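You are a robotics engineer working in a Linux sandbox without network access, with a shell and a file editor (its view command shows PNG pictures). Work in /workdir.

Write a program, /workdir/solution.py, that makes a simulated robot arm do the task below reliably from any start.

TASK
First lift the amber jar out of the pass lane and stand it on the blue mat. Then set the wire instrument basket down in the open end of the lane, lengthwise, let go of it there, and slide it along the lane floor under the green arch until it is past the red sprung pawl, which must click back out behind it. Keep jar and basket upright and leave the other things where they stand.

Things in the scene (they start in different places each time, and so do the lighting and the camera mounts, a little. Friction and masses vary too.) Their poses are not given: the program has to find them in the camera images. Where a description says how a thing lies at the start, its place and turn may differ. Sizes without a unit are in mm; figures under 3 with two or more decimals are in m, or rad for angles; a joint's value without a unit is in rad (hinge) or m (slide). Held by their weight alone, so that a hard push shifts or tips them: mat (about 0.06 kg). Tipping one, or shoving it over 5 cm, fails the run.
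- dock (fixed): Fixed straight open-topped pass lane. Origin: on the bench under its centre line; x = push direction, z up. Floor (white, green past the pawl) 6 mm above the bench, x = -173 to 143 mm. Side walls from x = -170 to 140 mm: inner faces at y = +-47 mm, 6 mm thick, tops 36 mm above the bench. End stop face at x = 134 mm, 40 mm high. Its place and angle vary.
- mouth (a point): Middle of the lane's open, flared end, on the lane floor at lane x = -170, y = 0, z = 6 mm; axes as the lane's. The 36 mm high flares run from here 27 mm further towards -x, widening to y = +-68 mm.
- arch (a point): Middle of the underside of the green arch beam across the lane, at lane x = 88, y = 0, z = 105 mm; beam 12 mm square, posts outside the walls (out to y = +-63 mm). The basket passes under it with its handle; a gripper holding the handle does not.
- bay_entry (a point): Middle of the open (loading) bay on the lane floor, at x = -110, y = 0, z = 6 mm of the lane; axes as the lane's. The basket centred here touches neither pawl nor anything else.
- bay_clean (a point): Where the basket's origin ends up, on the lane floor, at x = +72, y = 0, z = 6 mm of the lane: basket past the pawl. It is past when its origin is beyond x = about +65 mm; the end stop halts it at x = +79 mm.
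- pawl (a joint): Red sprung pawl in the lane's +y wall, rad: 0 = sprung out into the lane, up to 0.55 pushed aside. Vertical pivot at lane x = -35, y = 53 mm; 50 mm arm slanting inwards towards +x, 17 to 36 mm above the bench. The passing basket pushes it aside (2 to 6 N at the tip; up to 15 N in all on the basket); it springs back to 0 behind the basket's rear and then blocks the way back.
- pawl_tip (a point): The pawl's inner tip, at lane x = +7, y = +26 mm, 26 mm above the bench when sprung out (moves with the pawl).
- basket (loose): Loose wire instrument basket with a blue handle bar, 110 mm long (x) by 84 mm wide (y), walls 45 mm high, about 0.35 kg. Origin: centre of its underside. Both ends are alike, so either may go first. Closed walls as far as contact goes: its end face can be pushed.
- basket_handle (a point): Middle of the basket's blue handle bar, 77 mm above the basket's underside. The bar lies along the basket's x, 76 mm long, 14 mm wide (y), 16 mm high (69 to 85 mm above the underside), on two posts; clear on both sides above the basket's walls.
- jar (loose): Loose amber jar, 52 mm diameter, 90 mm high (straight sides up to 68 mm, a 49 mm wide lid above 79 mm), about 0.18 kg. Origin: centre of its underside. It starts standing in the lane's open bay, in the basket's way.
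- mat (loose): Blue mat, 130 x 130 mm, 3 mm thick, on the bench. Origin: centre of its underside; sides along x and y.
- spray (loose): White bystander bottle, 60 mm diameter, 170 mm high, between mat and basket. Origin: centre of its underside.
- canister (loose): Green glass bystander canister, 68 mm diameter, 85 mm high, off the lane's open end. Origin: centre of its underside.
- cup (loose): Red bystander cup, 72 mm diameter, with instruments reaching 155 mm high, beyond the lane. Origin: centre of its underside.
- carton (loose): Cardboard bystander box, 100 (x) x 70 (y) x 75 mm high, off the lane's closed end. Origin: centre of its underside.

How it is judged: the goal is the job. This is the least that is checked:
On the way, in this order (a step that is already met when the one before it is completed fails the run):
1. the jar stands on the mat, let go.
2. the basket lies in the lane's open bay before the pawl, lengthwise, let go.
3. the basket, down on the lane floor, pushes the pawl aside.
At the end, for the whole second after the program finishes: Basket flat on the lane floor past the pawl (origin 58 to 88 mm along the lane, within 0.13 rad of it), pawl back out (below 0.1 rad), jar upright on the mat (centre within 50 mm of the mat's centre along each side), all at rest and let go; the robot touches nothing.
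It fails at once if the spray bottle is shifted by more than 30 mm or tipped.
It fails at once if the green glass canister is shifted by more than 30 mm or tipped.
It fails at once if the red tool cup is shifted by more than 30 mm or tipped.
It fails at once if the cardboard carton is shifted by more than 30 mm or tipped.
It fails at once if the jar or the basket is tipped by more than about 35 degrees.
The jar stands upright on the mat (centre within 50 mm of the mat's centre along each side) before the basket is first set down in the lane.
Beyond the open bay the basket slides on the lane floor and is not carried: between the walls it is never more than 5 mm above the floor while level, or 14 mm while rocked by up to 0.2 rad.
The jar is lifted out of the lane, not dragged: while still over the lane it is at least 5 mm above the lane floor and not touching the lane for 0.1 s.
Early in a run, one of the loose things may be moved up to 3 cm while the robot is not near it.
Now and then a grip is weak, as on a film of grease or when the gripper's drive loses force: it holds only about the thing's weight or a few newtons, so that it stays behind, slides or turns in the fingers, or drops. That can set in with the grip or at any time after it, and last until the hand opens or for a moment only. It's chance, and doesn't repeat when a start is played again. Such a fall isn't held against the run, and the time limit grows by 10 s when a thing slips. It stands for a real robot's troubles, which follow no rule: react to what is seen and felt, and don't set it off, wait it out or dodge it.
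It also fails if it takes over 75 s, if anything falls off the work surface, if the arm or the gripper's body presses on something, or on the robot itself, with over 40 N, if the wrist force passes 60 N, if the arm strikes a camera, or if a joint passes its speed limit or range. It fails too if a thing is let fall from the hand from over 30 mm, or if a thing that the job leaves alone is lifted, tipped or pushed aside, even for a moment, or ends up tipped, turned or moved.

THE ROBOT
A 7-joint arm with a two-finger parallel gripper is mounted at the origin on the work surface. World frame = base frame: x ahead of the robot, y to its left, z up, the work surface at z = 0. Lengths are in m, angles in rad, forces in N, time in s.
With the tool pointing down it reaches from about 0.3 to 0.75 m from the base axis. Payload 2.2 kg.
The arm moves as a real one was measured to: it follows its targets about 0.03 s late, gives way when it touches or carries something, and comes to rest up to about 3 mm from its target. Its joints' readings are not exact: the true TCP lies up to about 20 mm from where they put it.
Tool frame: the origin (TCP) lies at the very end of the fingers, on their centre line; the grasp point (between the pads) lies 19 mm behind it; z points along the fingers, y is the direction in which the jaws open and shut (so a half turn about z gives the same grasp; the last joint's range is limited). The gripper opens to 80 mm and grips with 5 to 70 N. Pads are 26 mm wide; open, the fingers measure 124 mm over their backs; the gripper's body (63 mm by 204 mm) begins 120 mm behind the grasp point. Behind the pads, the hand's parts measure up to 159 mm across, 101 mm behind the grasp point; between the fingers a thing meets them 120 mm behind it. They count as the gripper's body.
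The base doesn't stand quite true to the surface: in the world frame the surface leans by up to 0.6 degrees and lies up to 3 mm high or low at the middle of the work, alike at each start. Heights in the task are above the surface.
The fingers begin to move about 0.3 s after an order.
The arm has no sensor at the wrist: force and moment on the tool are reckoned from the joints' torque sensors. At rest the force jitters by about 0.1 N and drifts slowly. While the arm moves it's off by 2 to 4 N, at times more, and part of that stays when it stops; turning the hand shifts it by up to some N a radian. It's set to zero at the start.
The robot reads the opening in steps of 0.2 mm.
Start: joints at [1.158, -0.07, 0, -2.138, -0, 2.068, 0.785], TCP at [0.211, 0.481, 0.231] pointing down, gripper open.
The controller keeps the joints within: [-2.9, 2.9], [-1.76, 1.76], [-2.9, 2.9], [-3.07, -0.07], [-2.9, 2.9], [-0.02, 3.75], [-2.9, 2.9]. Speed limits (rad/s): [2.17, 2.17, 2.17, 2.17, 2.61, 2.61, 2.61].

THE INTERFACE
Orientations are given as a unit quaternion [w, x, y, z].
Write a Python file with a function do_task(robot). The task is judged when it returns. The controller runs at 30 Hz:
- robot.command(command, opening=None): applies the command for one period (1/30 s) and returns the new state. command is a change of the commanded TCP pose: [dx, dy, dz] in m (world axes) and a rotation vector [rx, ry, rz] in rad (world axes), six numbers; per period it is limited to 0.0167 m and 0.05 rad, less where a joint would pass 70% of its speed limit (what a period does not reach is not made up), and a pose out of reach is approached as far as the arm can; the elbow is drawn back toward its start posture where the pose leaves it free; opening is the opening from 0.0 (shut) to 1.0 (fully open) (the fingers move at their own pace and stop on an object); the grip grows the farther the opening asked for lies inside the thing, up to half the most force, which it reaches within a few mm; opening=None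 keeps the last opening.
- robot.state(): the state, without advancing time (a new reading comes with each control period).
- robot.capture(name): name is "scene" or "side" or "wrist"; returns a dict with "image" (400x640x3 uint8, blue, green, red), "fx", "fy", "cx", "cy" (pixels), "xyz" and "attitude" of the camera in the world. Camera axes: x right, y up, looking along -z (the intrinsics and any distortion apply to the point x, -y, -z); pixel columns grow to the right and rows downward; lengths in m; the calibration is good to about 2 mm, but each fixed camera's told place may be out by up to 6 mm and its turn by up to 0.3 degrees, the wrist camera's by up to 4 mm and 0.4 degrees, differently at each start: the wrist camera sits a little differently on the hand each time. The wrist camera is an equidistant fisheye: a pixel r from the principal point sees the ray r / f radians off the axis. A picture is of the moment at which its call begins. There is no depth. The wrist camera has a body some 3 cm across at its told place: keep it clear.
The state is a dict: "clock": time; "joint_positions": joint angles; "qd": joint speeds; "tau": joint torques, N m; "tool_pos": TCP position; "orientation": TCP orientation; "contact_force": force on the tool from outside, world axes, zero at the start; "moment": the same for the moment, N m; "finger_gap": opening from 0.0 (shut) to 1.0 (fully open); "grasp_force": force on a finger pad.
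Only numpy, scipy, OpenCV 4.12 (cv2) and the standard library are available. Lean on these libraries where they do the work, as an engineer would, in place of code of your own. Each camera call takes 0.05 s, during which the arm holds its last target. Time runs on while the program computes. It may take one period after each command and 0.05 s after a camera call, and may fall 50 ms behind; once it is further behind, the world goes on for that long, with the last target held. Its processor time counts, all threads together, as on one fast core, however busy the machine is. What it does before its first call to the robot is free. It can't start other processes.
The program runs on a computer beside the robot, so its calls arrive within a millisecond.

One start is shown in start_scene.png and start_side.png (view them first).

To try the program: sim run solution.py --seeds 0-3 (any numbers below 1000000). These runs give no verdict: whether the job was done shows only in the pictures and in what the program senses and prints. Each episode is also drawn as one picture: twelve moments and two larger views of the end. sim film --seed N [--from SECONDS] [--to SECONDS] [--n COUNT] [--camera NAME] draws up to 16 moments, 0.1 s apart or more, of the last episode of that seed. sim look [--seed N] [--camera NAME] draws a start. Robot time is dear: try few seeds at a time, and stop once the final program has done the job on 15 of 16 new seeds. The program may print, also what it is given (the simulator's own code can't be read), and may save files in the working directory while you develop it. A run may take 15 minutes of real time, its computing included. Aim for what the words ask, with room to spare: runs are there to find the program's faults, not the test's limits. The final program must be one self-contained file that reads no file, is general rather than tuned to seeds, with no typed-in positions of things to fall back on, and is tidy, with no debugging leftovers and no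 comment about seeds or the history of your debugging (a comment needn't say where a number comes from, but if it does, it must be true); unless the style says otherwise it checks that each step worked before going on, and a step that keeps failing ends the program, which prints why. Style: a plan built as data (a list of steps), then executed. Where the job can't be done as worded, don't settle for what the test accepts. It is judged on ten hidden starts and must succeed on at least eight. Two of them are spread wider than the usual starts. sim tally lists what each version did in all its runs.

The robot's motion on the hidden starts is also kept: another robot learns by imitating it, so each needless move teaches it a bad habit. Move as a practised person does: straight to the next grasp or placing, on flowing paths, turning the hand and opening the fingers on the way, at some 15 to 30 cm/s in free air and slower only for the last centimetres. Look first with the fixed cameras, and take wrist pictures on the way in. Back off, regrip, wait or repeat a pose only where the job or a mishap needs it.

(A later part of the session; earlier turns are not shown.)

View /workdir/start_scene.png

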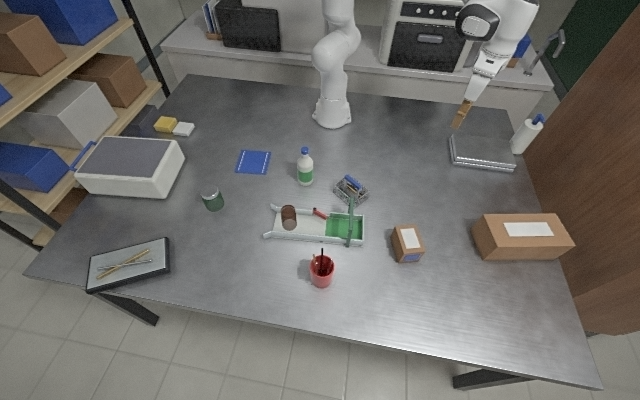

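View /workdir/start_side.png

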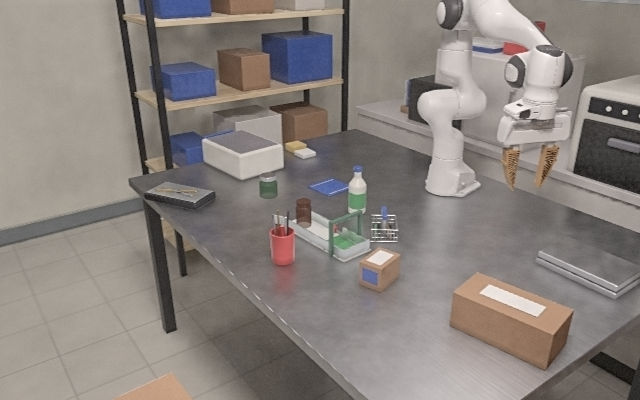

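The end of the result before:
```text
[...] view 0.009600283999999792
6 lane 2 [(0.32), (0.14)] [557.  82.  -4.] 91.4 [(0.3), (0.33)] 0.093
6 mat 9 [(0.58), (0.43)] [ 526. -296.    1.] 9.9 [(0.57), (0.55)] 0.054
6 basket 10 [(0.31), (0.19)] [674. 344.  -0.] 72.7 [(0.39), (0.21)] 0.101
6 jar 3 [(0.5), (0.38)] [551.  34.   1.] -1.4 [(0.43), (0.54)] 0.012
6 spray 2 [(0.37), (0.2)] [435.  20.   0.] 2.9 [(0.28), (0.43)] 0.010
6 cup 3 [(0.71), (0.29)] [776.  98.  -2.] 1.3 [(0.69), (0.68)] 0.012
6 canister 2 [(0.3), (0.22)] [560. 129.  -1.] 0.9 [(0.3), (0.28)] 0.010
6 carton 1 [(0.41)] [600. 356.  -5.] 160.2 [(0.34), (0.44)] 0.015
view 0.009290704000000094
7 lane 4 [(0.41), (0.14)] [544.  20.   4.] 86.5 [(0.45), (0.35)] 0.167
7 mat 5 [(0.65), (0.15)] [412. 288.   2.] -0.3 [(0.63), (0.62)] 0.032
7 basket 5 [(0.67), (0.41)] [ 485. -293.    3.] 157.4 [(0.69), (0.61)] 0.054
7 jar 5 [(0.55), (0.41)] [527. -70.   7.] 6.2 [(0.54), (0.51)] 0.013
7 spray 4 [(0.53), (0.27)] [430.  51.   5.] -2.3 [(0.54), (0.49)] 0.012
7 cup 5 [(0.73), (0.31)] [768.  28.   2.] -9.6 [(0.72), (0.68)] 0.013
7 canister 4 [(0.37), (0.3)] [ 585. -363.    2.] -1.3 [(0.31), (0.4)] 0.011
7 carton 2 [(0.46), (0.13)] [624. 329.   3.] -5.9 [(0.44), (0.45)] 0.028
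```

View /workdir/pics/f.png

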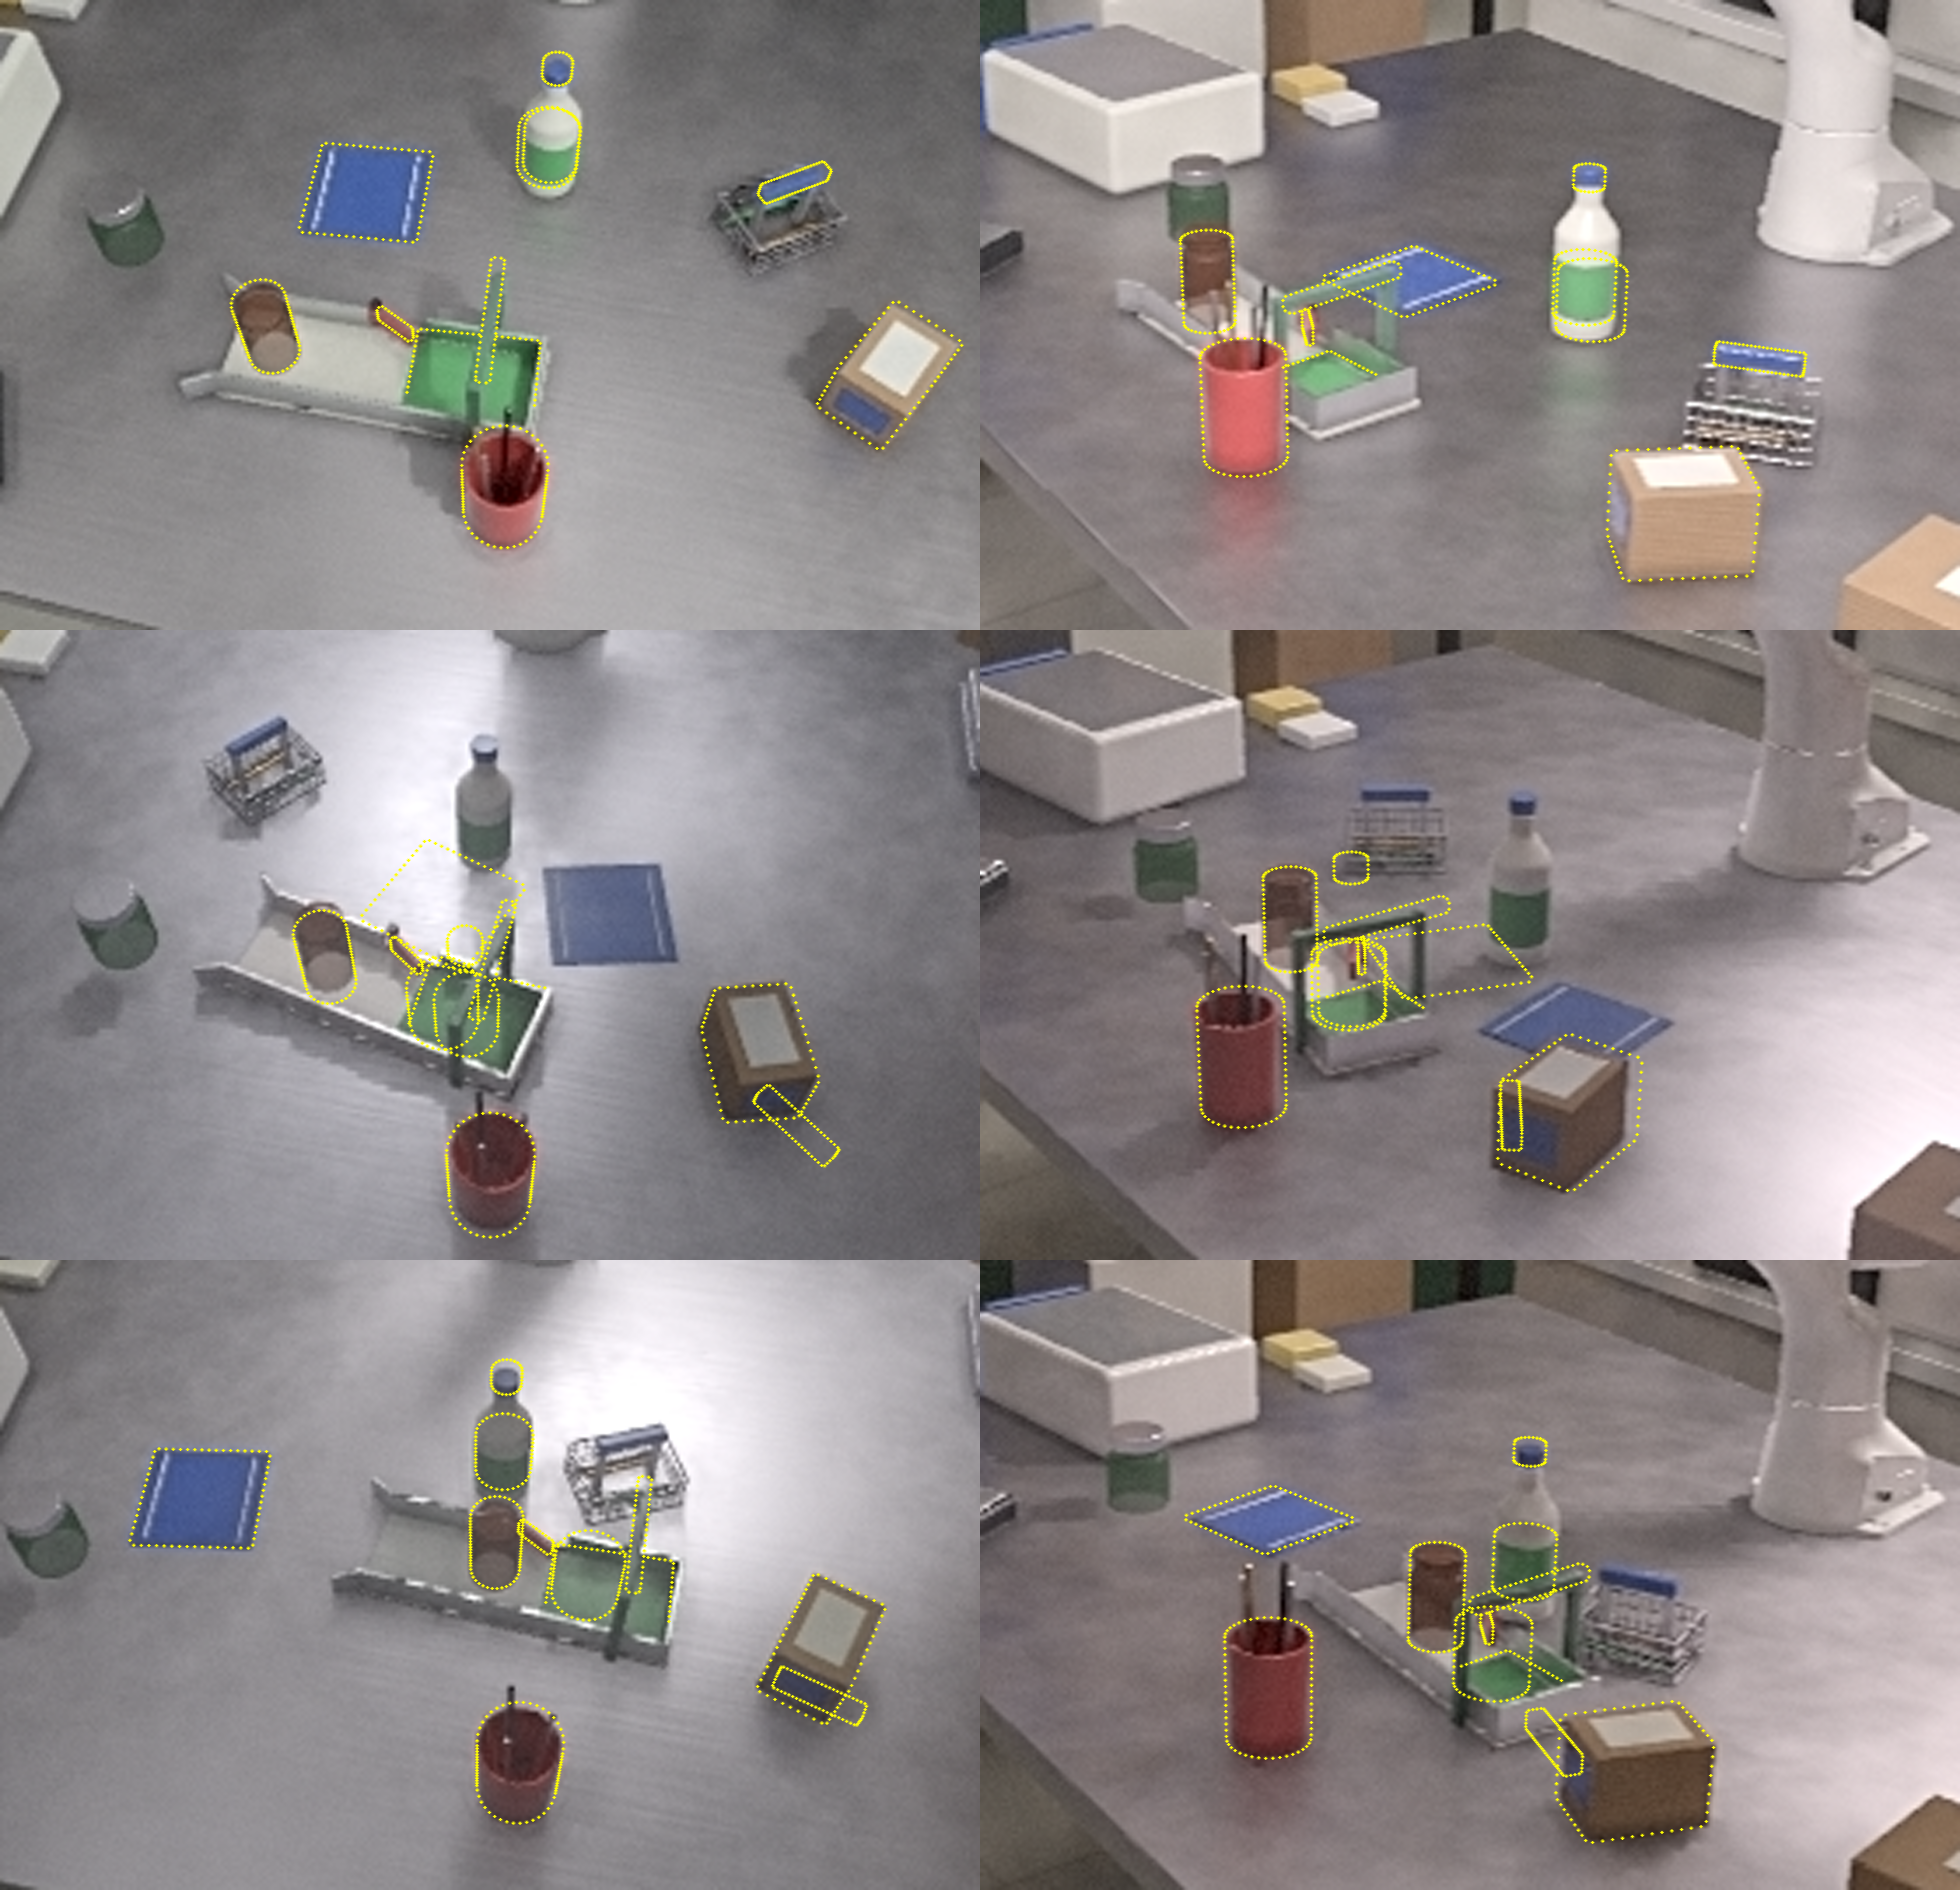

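```bash
cd /workdir; cat > dev/t2.py <<'E'
from t1 import *
ims=[]
for s,g in ((0,Pose.level([.583,.025,0],np.radians(77))),(6,Pose.level([.553,.078,0],np.radians(87)))):
    o,l=pickle.load(open(f'data/fly_{s}.pkl','rb'))
    for i in (3,4):
        v=View(o[i]['wrist'],True); m=MODELS['lane']
        sc,p=search(m,g,[v],.024,(-.05,0,.05)); p=refine(m,p,[v],np.array([.02,.02,.02,0,0,.1]))
        print(s,i,(p.pos*1000).round(1),np.degrees(p.yaw),match(m,p,[v]))
        A=cv2.resize(o[i]['wrist']['image'][0:330,230:410],None,fx=5,fy=5,interpolation=cv2.INTER_CUBIC)
        draw(A,v,m,p,5,(230,0))
        draw(A,v,Model(np.vstack([box(-170,140,47,53,35.9,36,0,10),box(-170,140,-53,-47,35.9,36,0,10),box(-173,-172.9,-47,47,5.9,6,0,10)]),0),p,5,(230,0))
        ims.append(A)
    st=o[0]['state']; T=Pose.from_quat(st['tool_pos'],st['orientation']); v=View(o[0]['wrist'],True)
    print((T.inverse()@v.pose), v.project(T.world(np.array([mm(13,40,0),mm(-13,40,0),mm(13,-40,0),mm(-13,-40,0)]))))
cv2.imwrite('pics/f.png',np.hstack([ims[0],ims[3]]))
F=[]
for k in (0,1,4,6):
    d=pickle.load(open(f'data/start_{k}.pkl','rb')); st=d['state']; T=Pose.from_quat(st['tool_pos'],st['orientation']); v=View(d['wrist'],True)
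    A=cv2.resize(d['wrist']['image'][200:400,30:560],None,fx=3,fy=3,interpolation=cv2.INTER_CUBIC)
    for u in v.project(T.world(np.array([mm(x,y,z) for x in (13,-13) for y in (40,-40) for z in range(0,-101,-10)]))):
        cv2.circle(A,tuple((((u-(30,200)+.5)*3-.5)*16).astype(int).tolist()),24,(0,255,255),-1,cv2.LINE_AA,4)
    F.append(A)
cv2.imwrite('pics/g.png',np.vstack(F[:3]))
E
python3 dev/t2.py
```

View /workdir/pics/f.png

View /workdir/pics/g.png

```text
0 3 [603.1  30.1  20.6] 76.92193691474827 [0.55783004]
0 4 [602.6  28.8  23.1] 77.22491541951798 [0.64685401]
Pose(pos=array([ 0.06701627,  0.01715447, -0.18550039]), rot=array([[ 1.03559516e-03, -9.74673054e-01, -2.23632208e-01],
       [ 9.99999463e-01,  1.01507282e-03,  2.06725485e-04],
       [ 2.55132159e-05, -2.23632302e-01,  9.74673583e-01]])) [[358.06581327 213.25121941]
 [356.62215534 251.46063206]
 [232.46746625 212.71028499]
 [235.70640585 250.13912806]]
6 3 [572.5  89.5  12.4] 86.3131733773979 [0.48516467]
6 4 [572.3  88.6  11. ] 86.1441355979405 [0.50290809]
Pose(pos=array([ 0.06701173,  0.0171432 , -0.18547621]), rot=array([[ 1.03095543e-03, -9.74666125e-01, -2.23662428e-01],
       [ 9.99999466e-01,  1.02224548e-03,  1.54727973e-04],
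       [ 7.78297924e-05, -2.23662468e-01,  9.74666658e-01]])) [[358.1041734  213.24572994]
 [356.65895932 251.45943769]
 [232.4894041  212.70405546]
 [235.72836224 250.13720985]]
```

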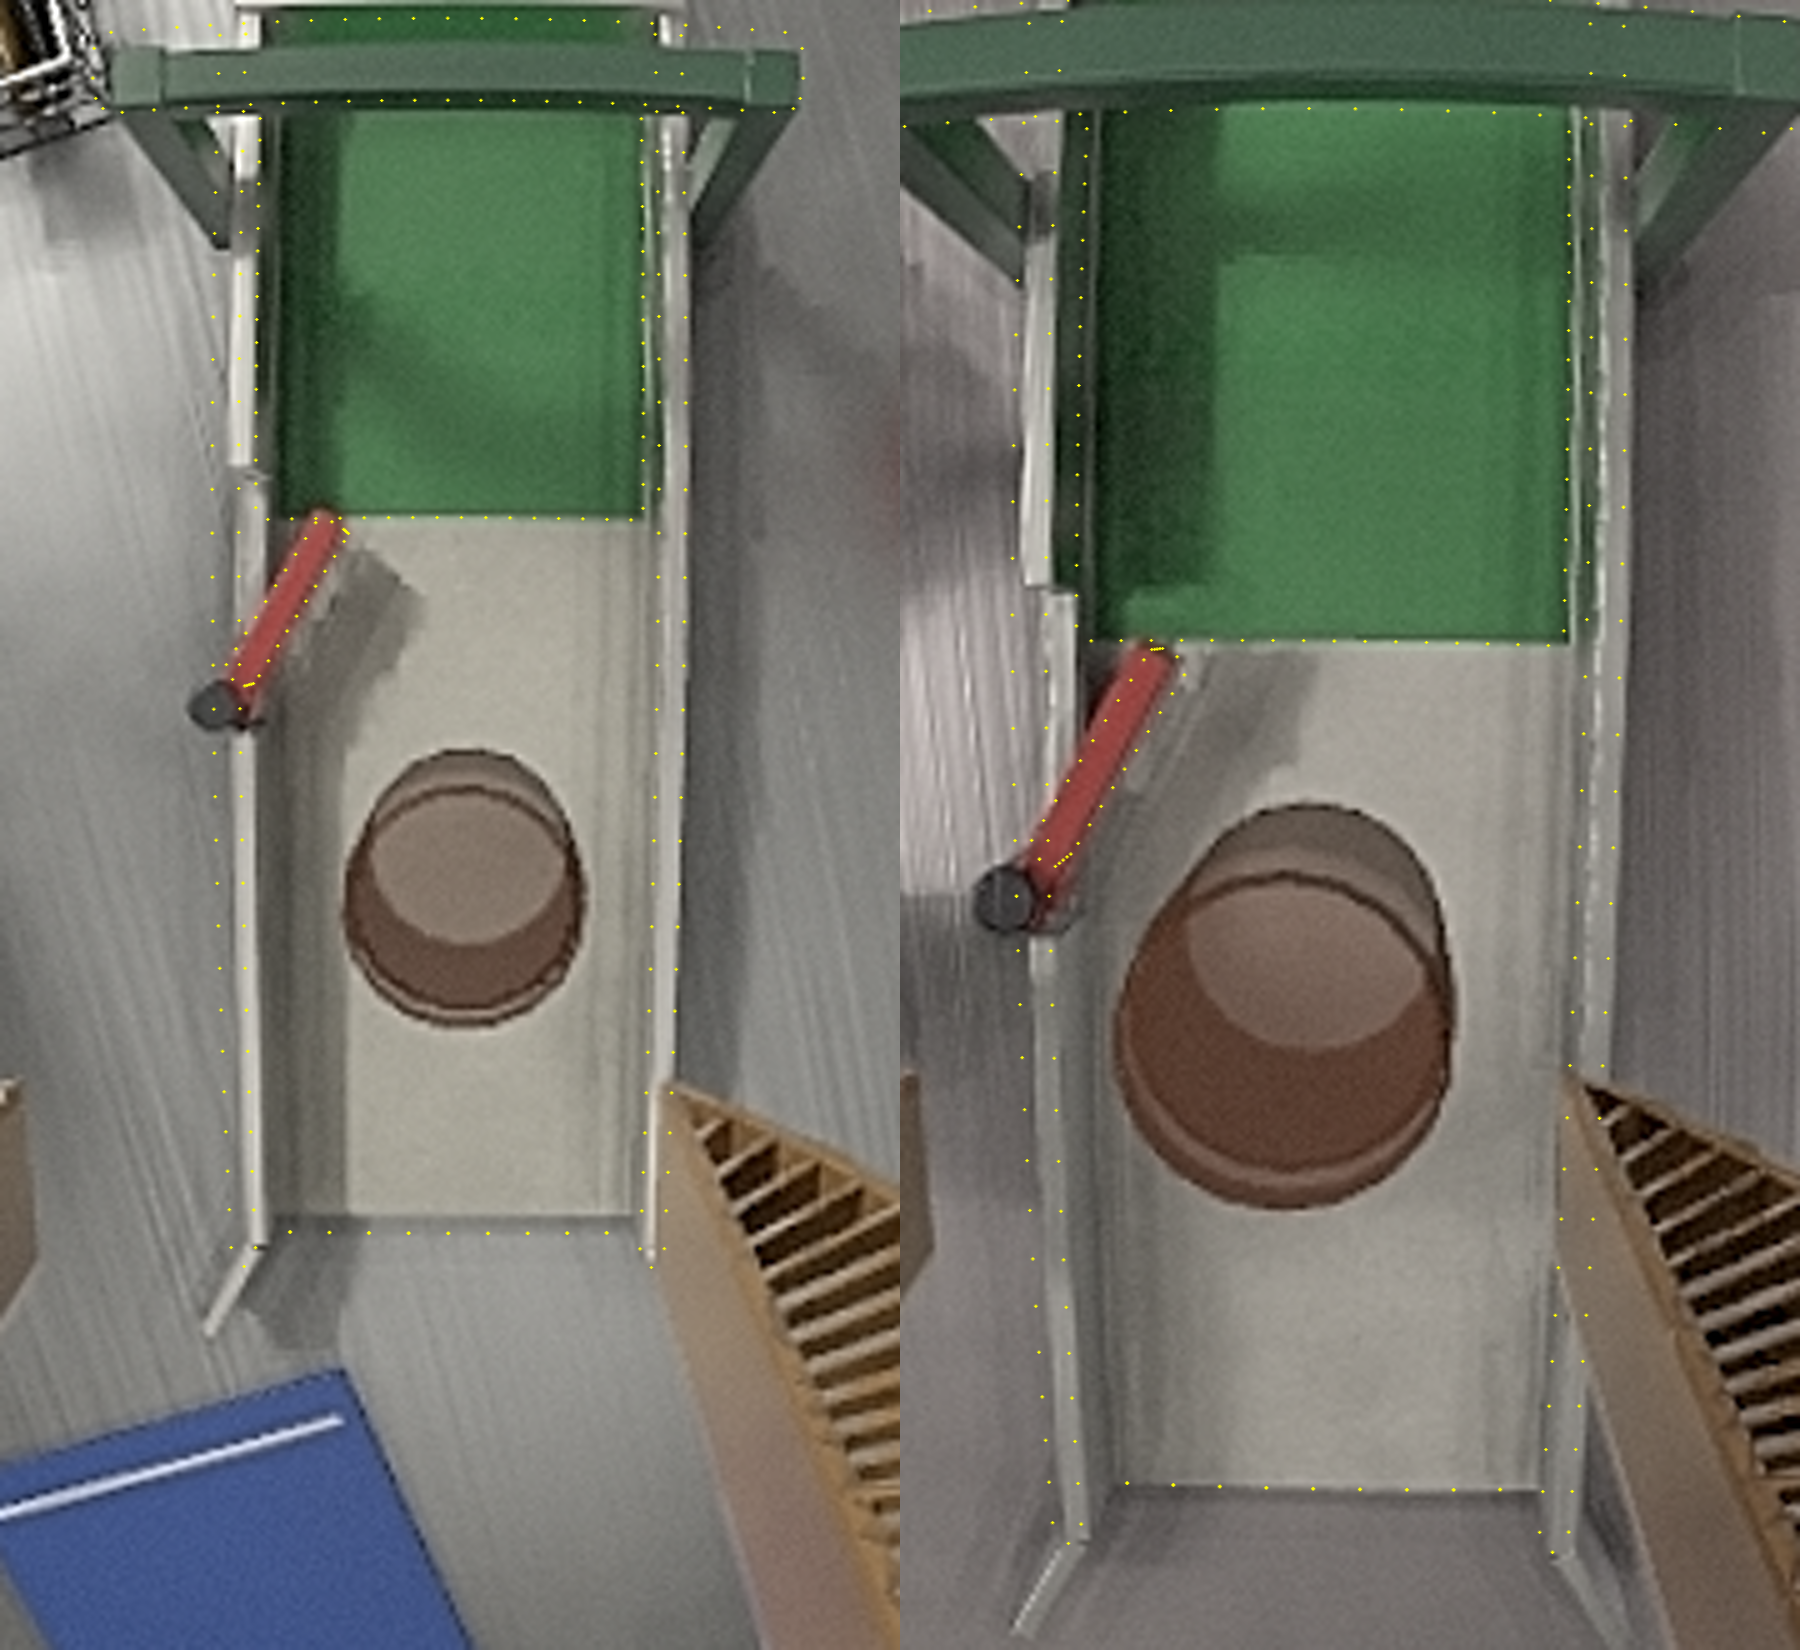

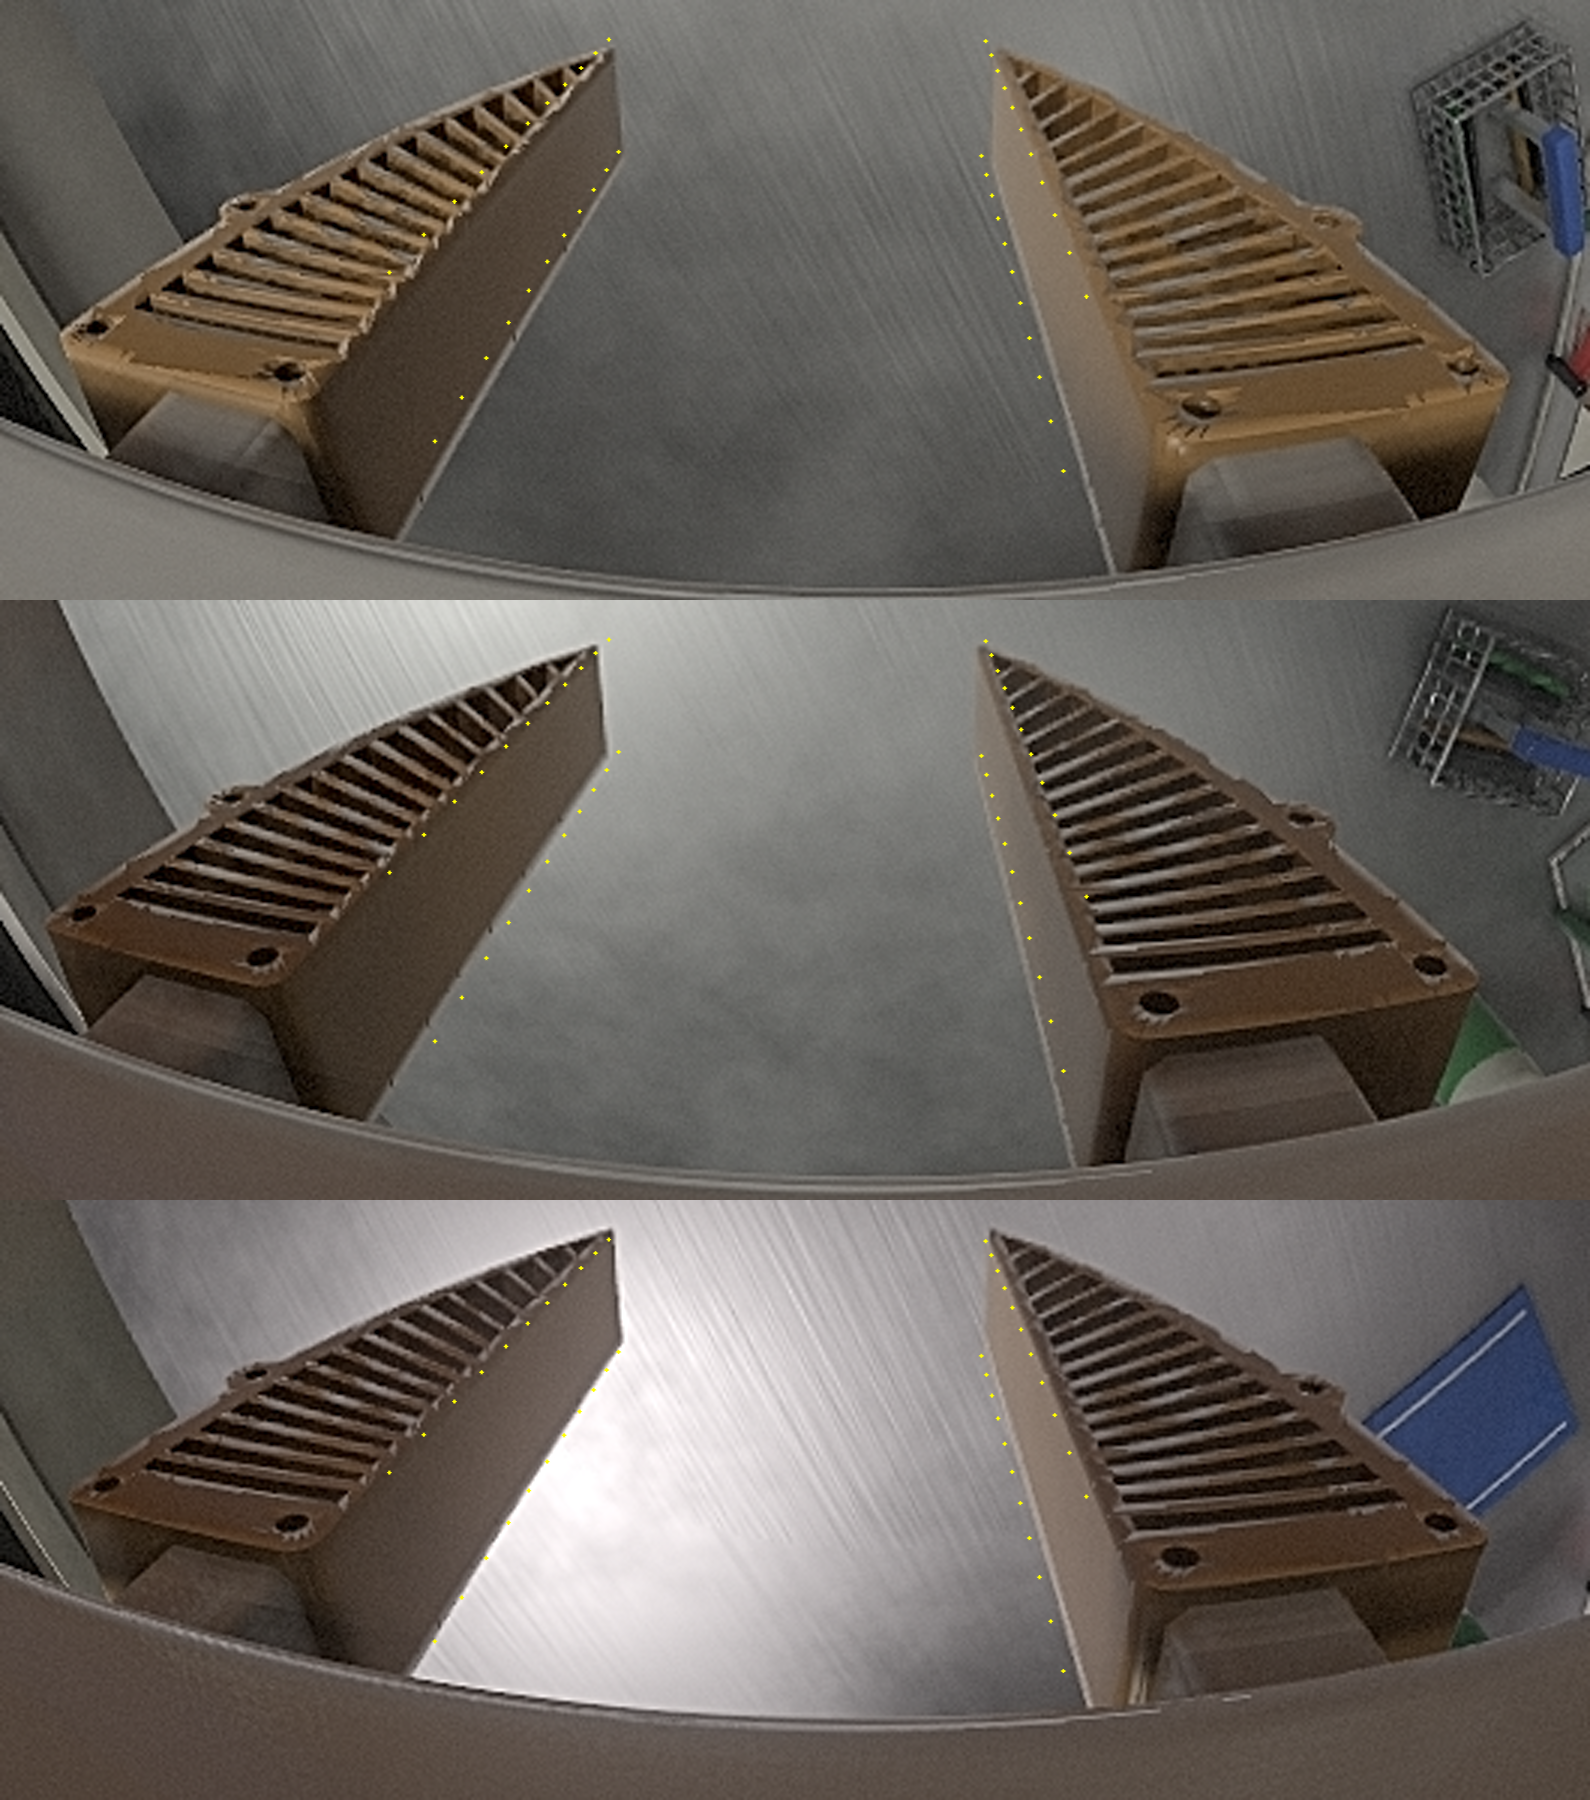

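```bash
cd /workdir; python3 - <<'E'
s=open('dev/vis.py').read()
s=s.replace("BLUE, GREEN, RED, TAN = range(4)","BLUE, GREEN, RED, TAN, GREY = range(5)")
s=s.replace("""        sample = image[::8, ::8].reshape(-1, 3) + 1
""","""        self.clear = np.ones(image.shape[:2], np.uint8)
        pixels = self.project(BENCH_GRID[::3, ::3]).astype(np.float32)
        sample = cv2.remap(image, pixels, None, cv2.INTER_NEAREST)[self.sees(pixels)] + 1
""")
s=s.replace("np.minimum(r - g, g - b)]), 0)\n        self.clear = np.ones(image.shape[:2], np.uint8)","np.minimum(r - g, g - b), (b + g + r) / 6]), 0)")
s=s.replace("UP = np.array([0.0, 0.0, 1.0])","UP = np.array([0.0, 0.0, 1.0])\nBENCH_GRID = np.mgrid[0.16:0.92:0.008, -0.56:0.56:0.008, 0:1].T[0]")
s=s.replace("            error = along[fall","            fall = np.where(colour == GREY, np.abs(fall), fall)\n            error = along[fall")
s=s.replace("total += (seen * np.maximum(inner - outer, 0) / (inner + MIN_CONTRAST)).sum(1)","""step=np.abs(inner-outer)
        total += (seen * np.where(colour==GREY,step/(step+MIN_CONTRAST),np.maximum(inner - outer, 0) / (inner + MIN_CONTRAST))).sum(1)""")
open('dev/vis.py','w').write(s)
E
cat > dev/t3.py <<'E'
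from t1 import *
from scipy.optimize import minimize
K=Model(np.vstack([box(-170,-45,47,53,35.9,36,GREY),box(30,80,47,53,35.9,36,GREY),box(-170,80,-53,-47,35.9,36,GREY),box(-173,-172.9,-40,40,5.9,6,GREY),box(82, 94, -63, 63, 105, 117, GREY)]),mm(0,0,0))
def sharp(v,m,p):
    P,n,c=v.outline(m,p); u=v.project(P)[None]
    d=np.abs(v.read(u-n*.8,c)-v.read(u+n*.8,c)); s=v.sees(u); return (d/(d+6))[s].mean()
ims=[]
for s,g in ((0,Pose.level([.603,.029,0],np.radians(77))),(6,Pose.level([.572,.089,0],np.radians(86.3)))):
    o,l=pickle.load(open(f'data/fly_{s}.pkl','rb'))
    for i in (3,4,5):
        v=View(o[i]['wrist'],True)
        C=[refine(K,g.shifted(mm(x,y,z)),[v],np.array([.02,.02,.02,.01,.01,.1])) for z in range(-4,22,3) for x in (-2,0,2) for y in (-3,0,3)]
        p=max(C,key=lambda p:sharp(v,K,p))
        p=refine(K,p,[v],np.array([.02,.02,.02,.02,.02,.1]))
        print(s,i,(p.pos*1000).round(1),np.degrees(p.yaw).round(2),np.degrees(p.rot[:2,2]).round(2),sharp(v,K,p))
        if i!=5:
          for z in (6,36):
            X,Y=np.meshgrid(np.arange(40,-50,-.2),np.arange(70,-60,-.2),indexing='ij')
            A=cv2.remap(o[i]['wrist']['image'],v.project(p.world(np.dstack([X,Y,X*0+z])*MM)).astype(np.float32),None,cv2.INTER_CUBIC)
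            A[::50,::3]=(0,255,255);A[::3,::50]=(0,255,255); ims.append(A)
cv2.imwrite('pics/f.png',np.vstack([np.hstack(ims[i:i+2]) for i in (0,4,6)]))
F=[]
for k in range(8):
    d=pickle.load(open(f'data/start_{k}.pkl','rb')); F.append(d['wrist']['image'])
A=cv2.resize(np.mean(F,0).astype(np.uint8)[200:400,30:560],None,fx=3,fy=3,interpolation=cv2.INTER_CUBIC)
o,l=pickle.load(open(f'data/fly_0.pkl','rb'))
G=[]
for i,ax in ((3,1),(3,0)):
  for cam in ('side','scene'):
    st=o[i]['state']; T=Pose.from_quat(st['tool_pos'],st['orientation']); v=View(o[i][cam])
    u=v.project(T.pos).astype(int); 
    G.append(cv2.resize(cv2.getRectSubPix(o[i if ax else 5][cam]['image'],(100,160),(float(u[0]),float(u[1]-(50 if ax else 30)))),(397,636),interpolation=cv2.INTER_CUBIC))
cv2.imwrite('pics/g.png',np.vstack([A[:,:1588],np.hstack(G)]))
E
python3 dev/t3.py
```

View /workdir/pics/f.png

View /workdir/pics/g.png

```text
0 3 [605.8  30.2   9.7] 76.79 [-0.74  0.04] 0.6973216
0 4 [605.5  29.3  10. ] 76.77 [-0.44 -0.02] 0.6919887
0 5 [604.3  24.7   9.7] 76.85 [ 0.06 -0.79] 0.7238163
6 3 [574.4  89.6  11.5] 86.38 [-0.86  0.07] 0.7015877
6 4 [574.   88.7  11.2] 86.29 [-0.98  0.12] 0.6397108
6 5 [573.8  86.7  10.8] 86.28 [ 0.21 -0.04] 0.72330636
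```

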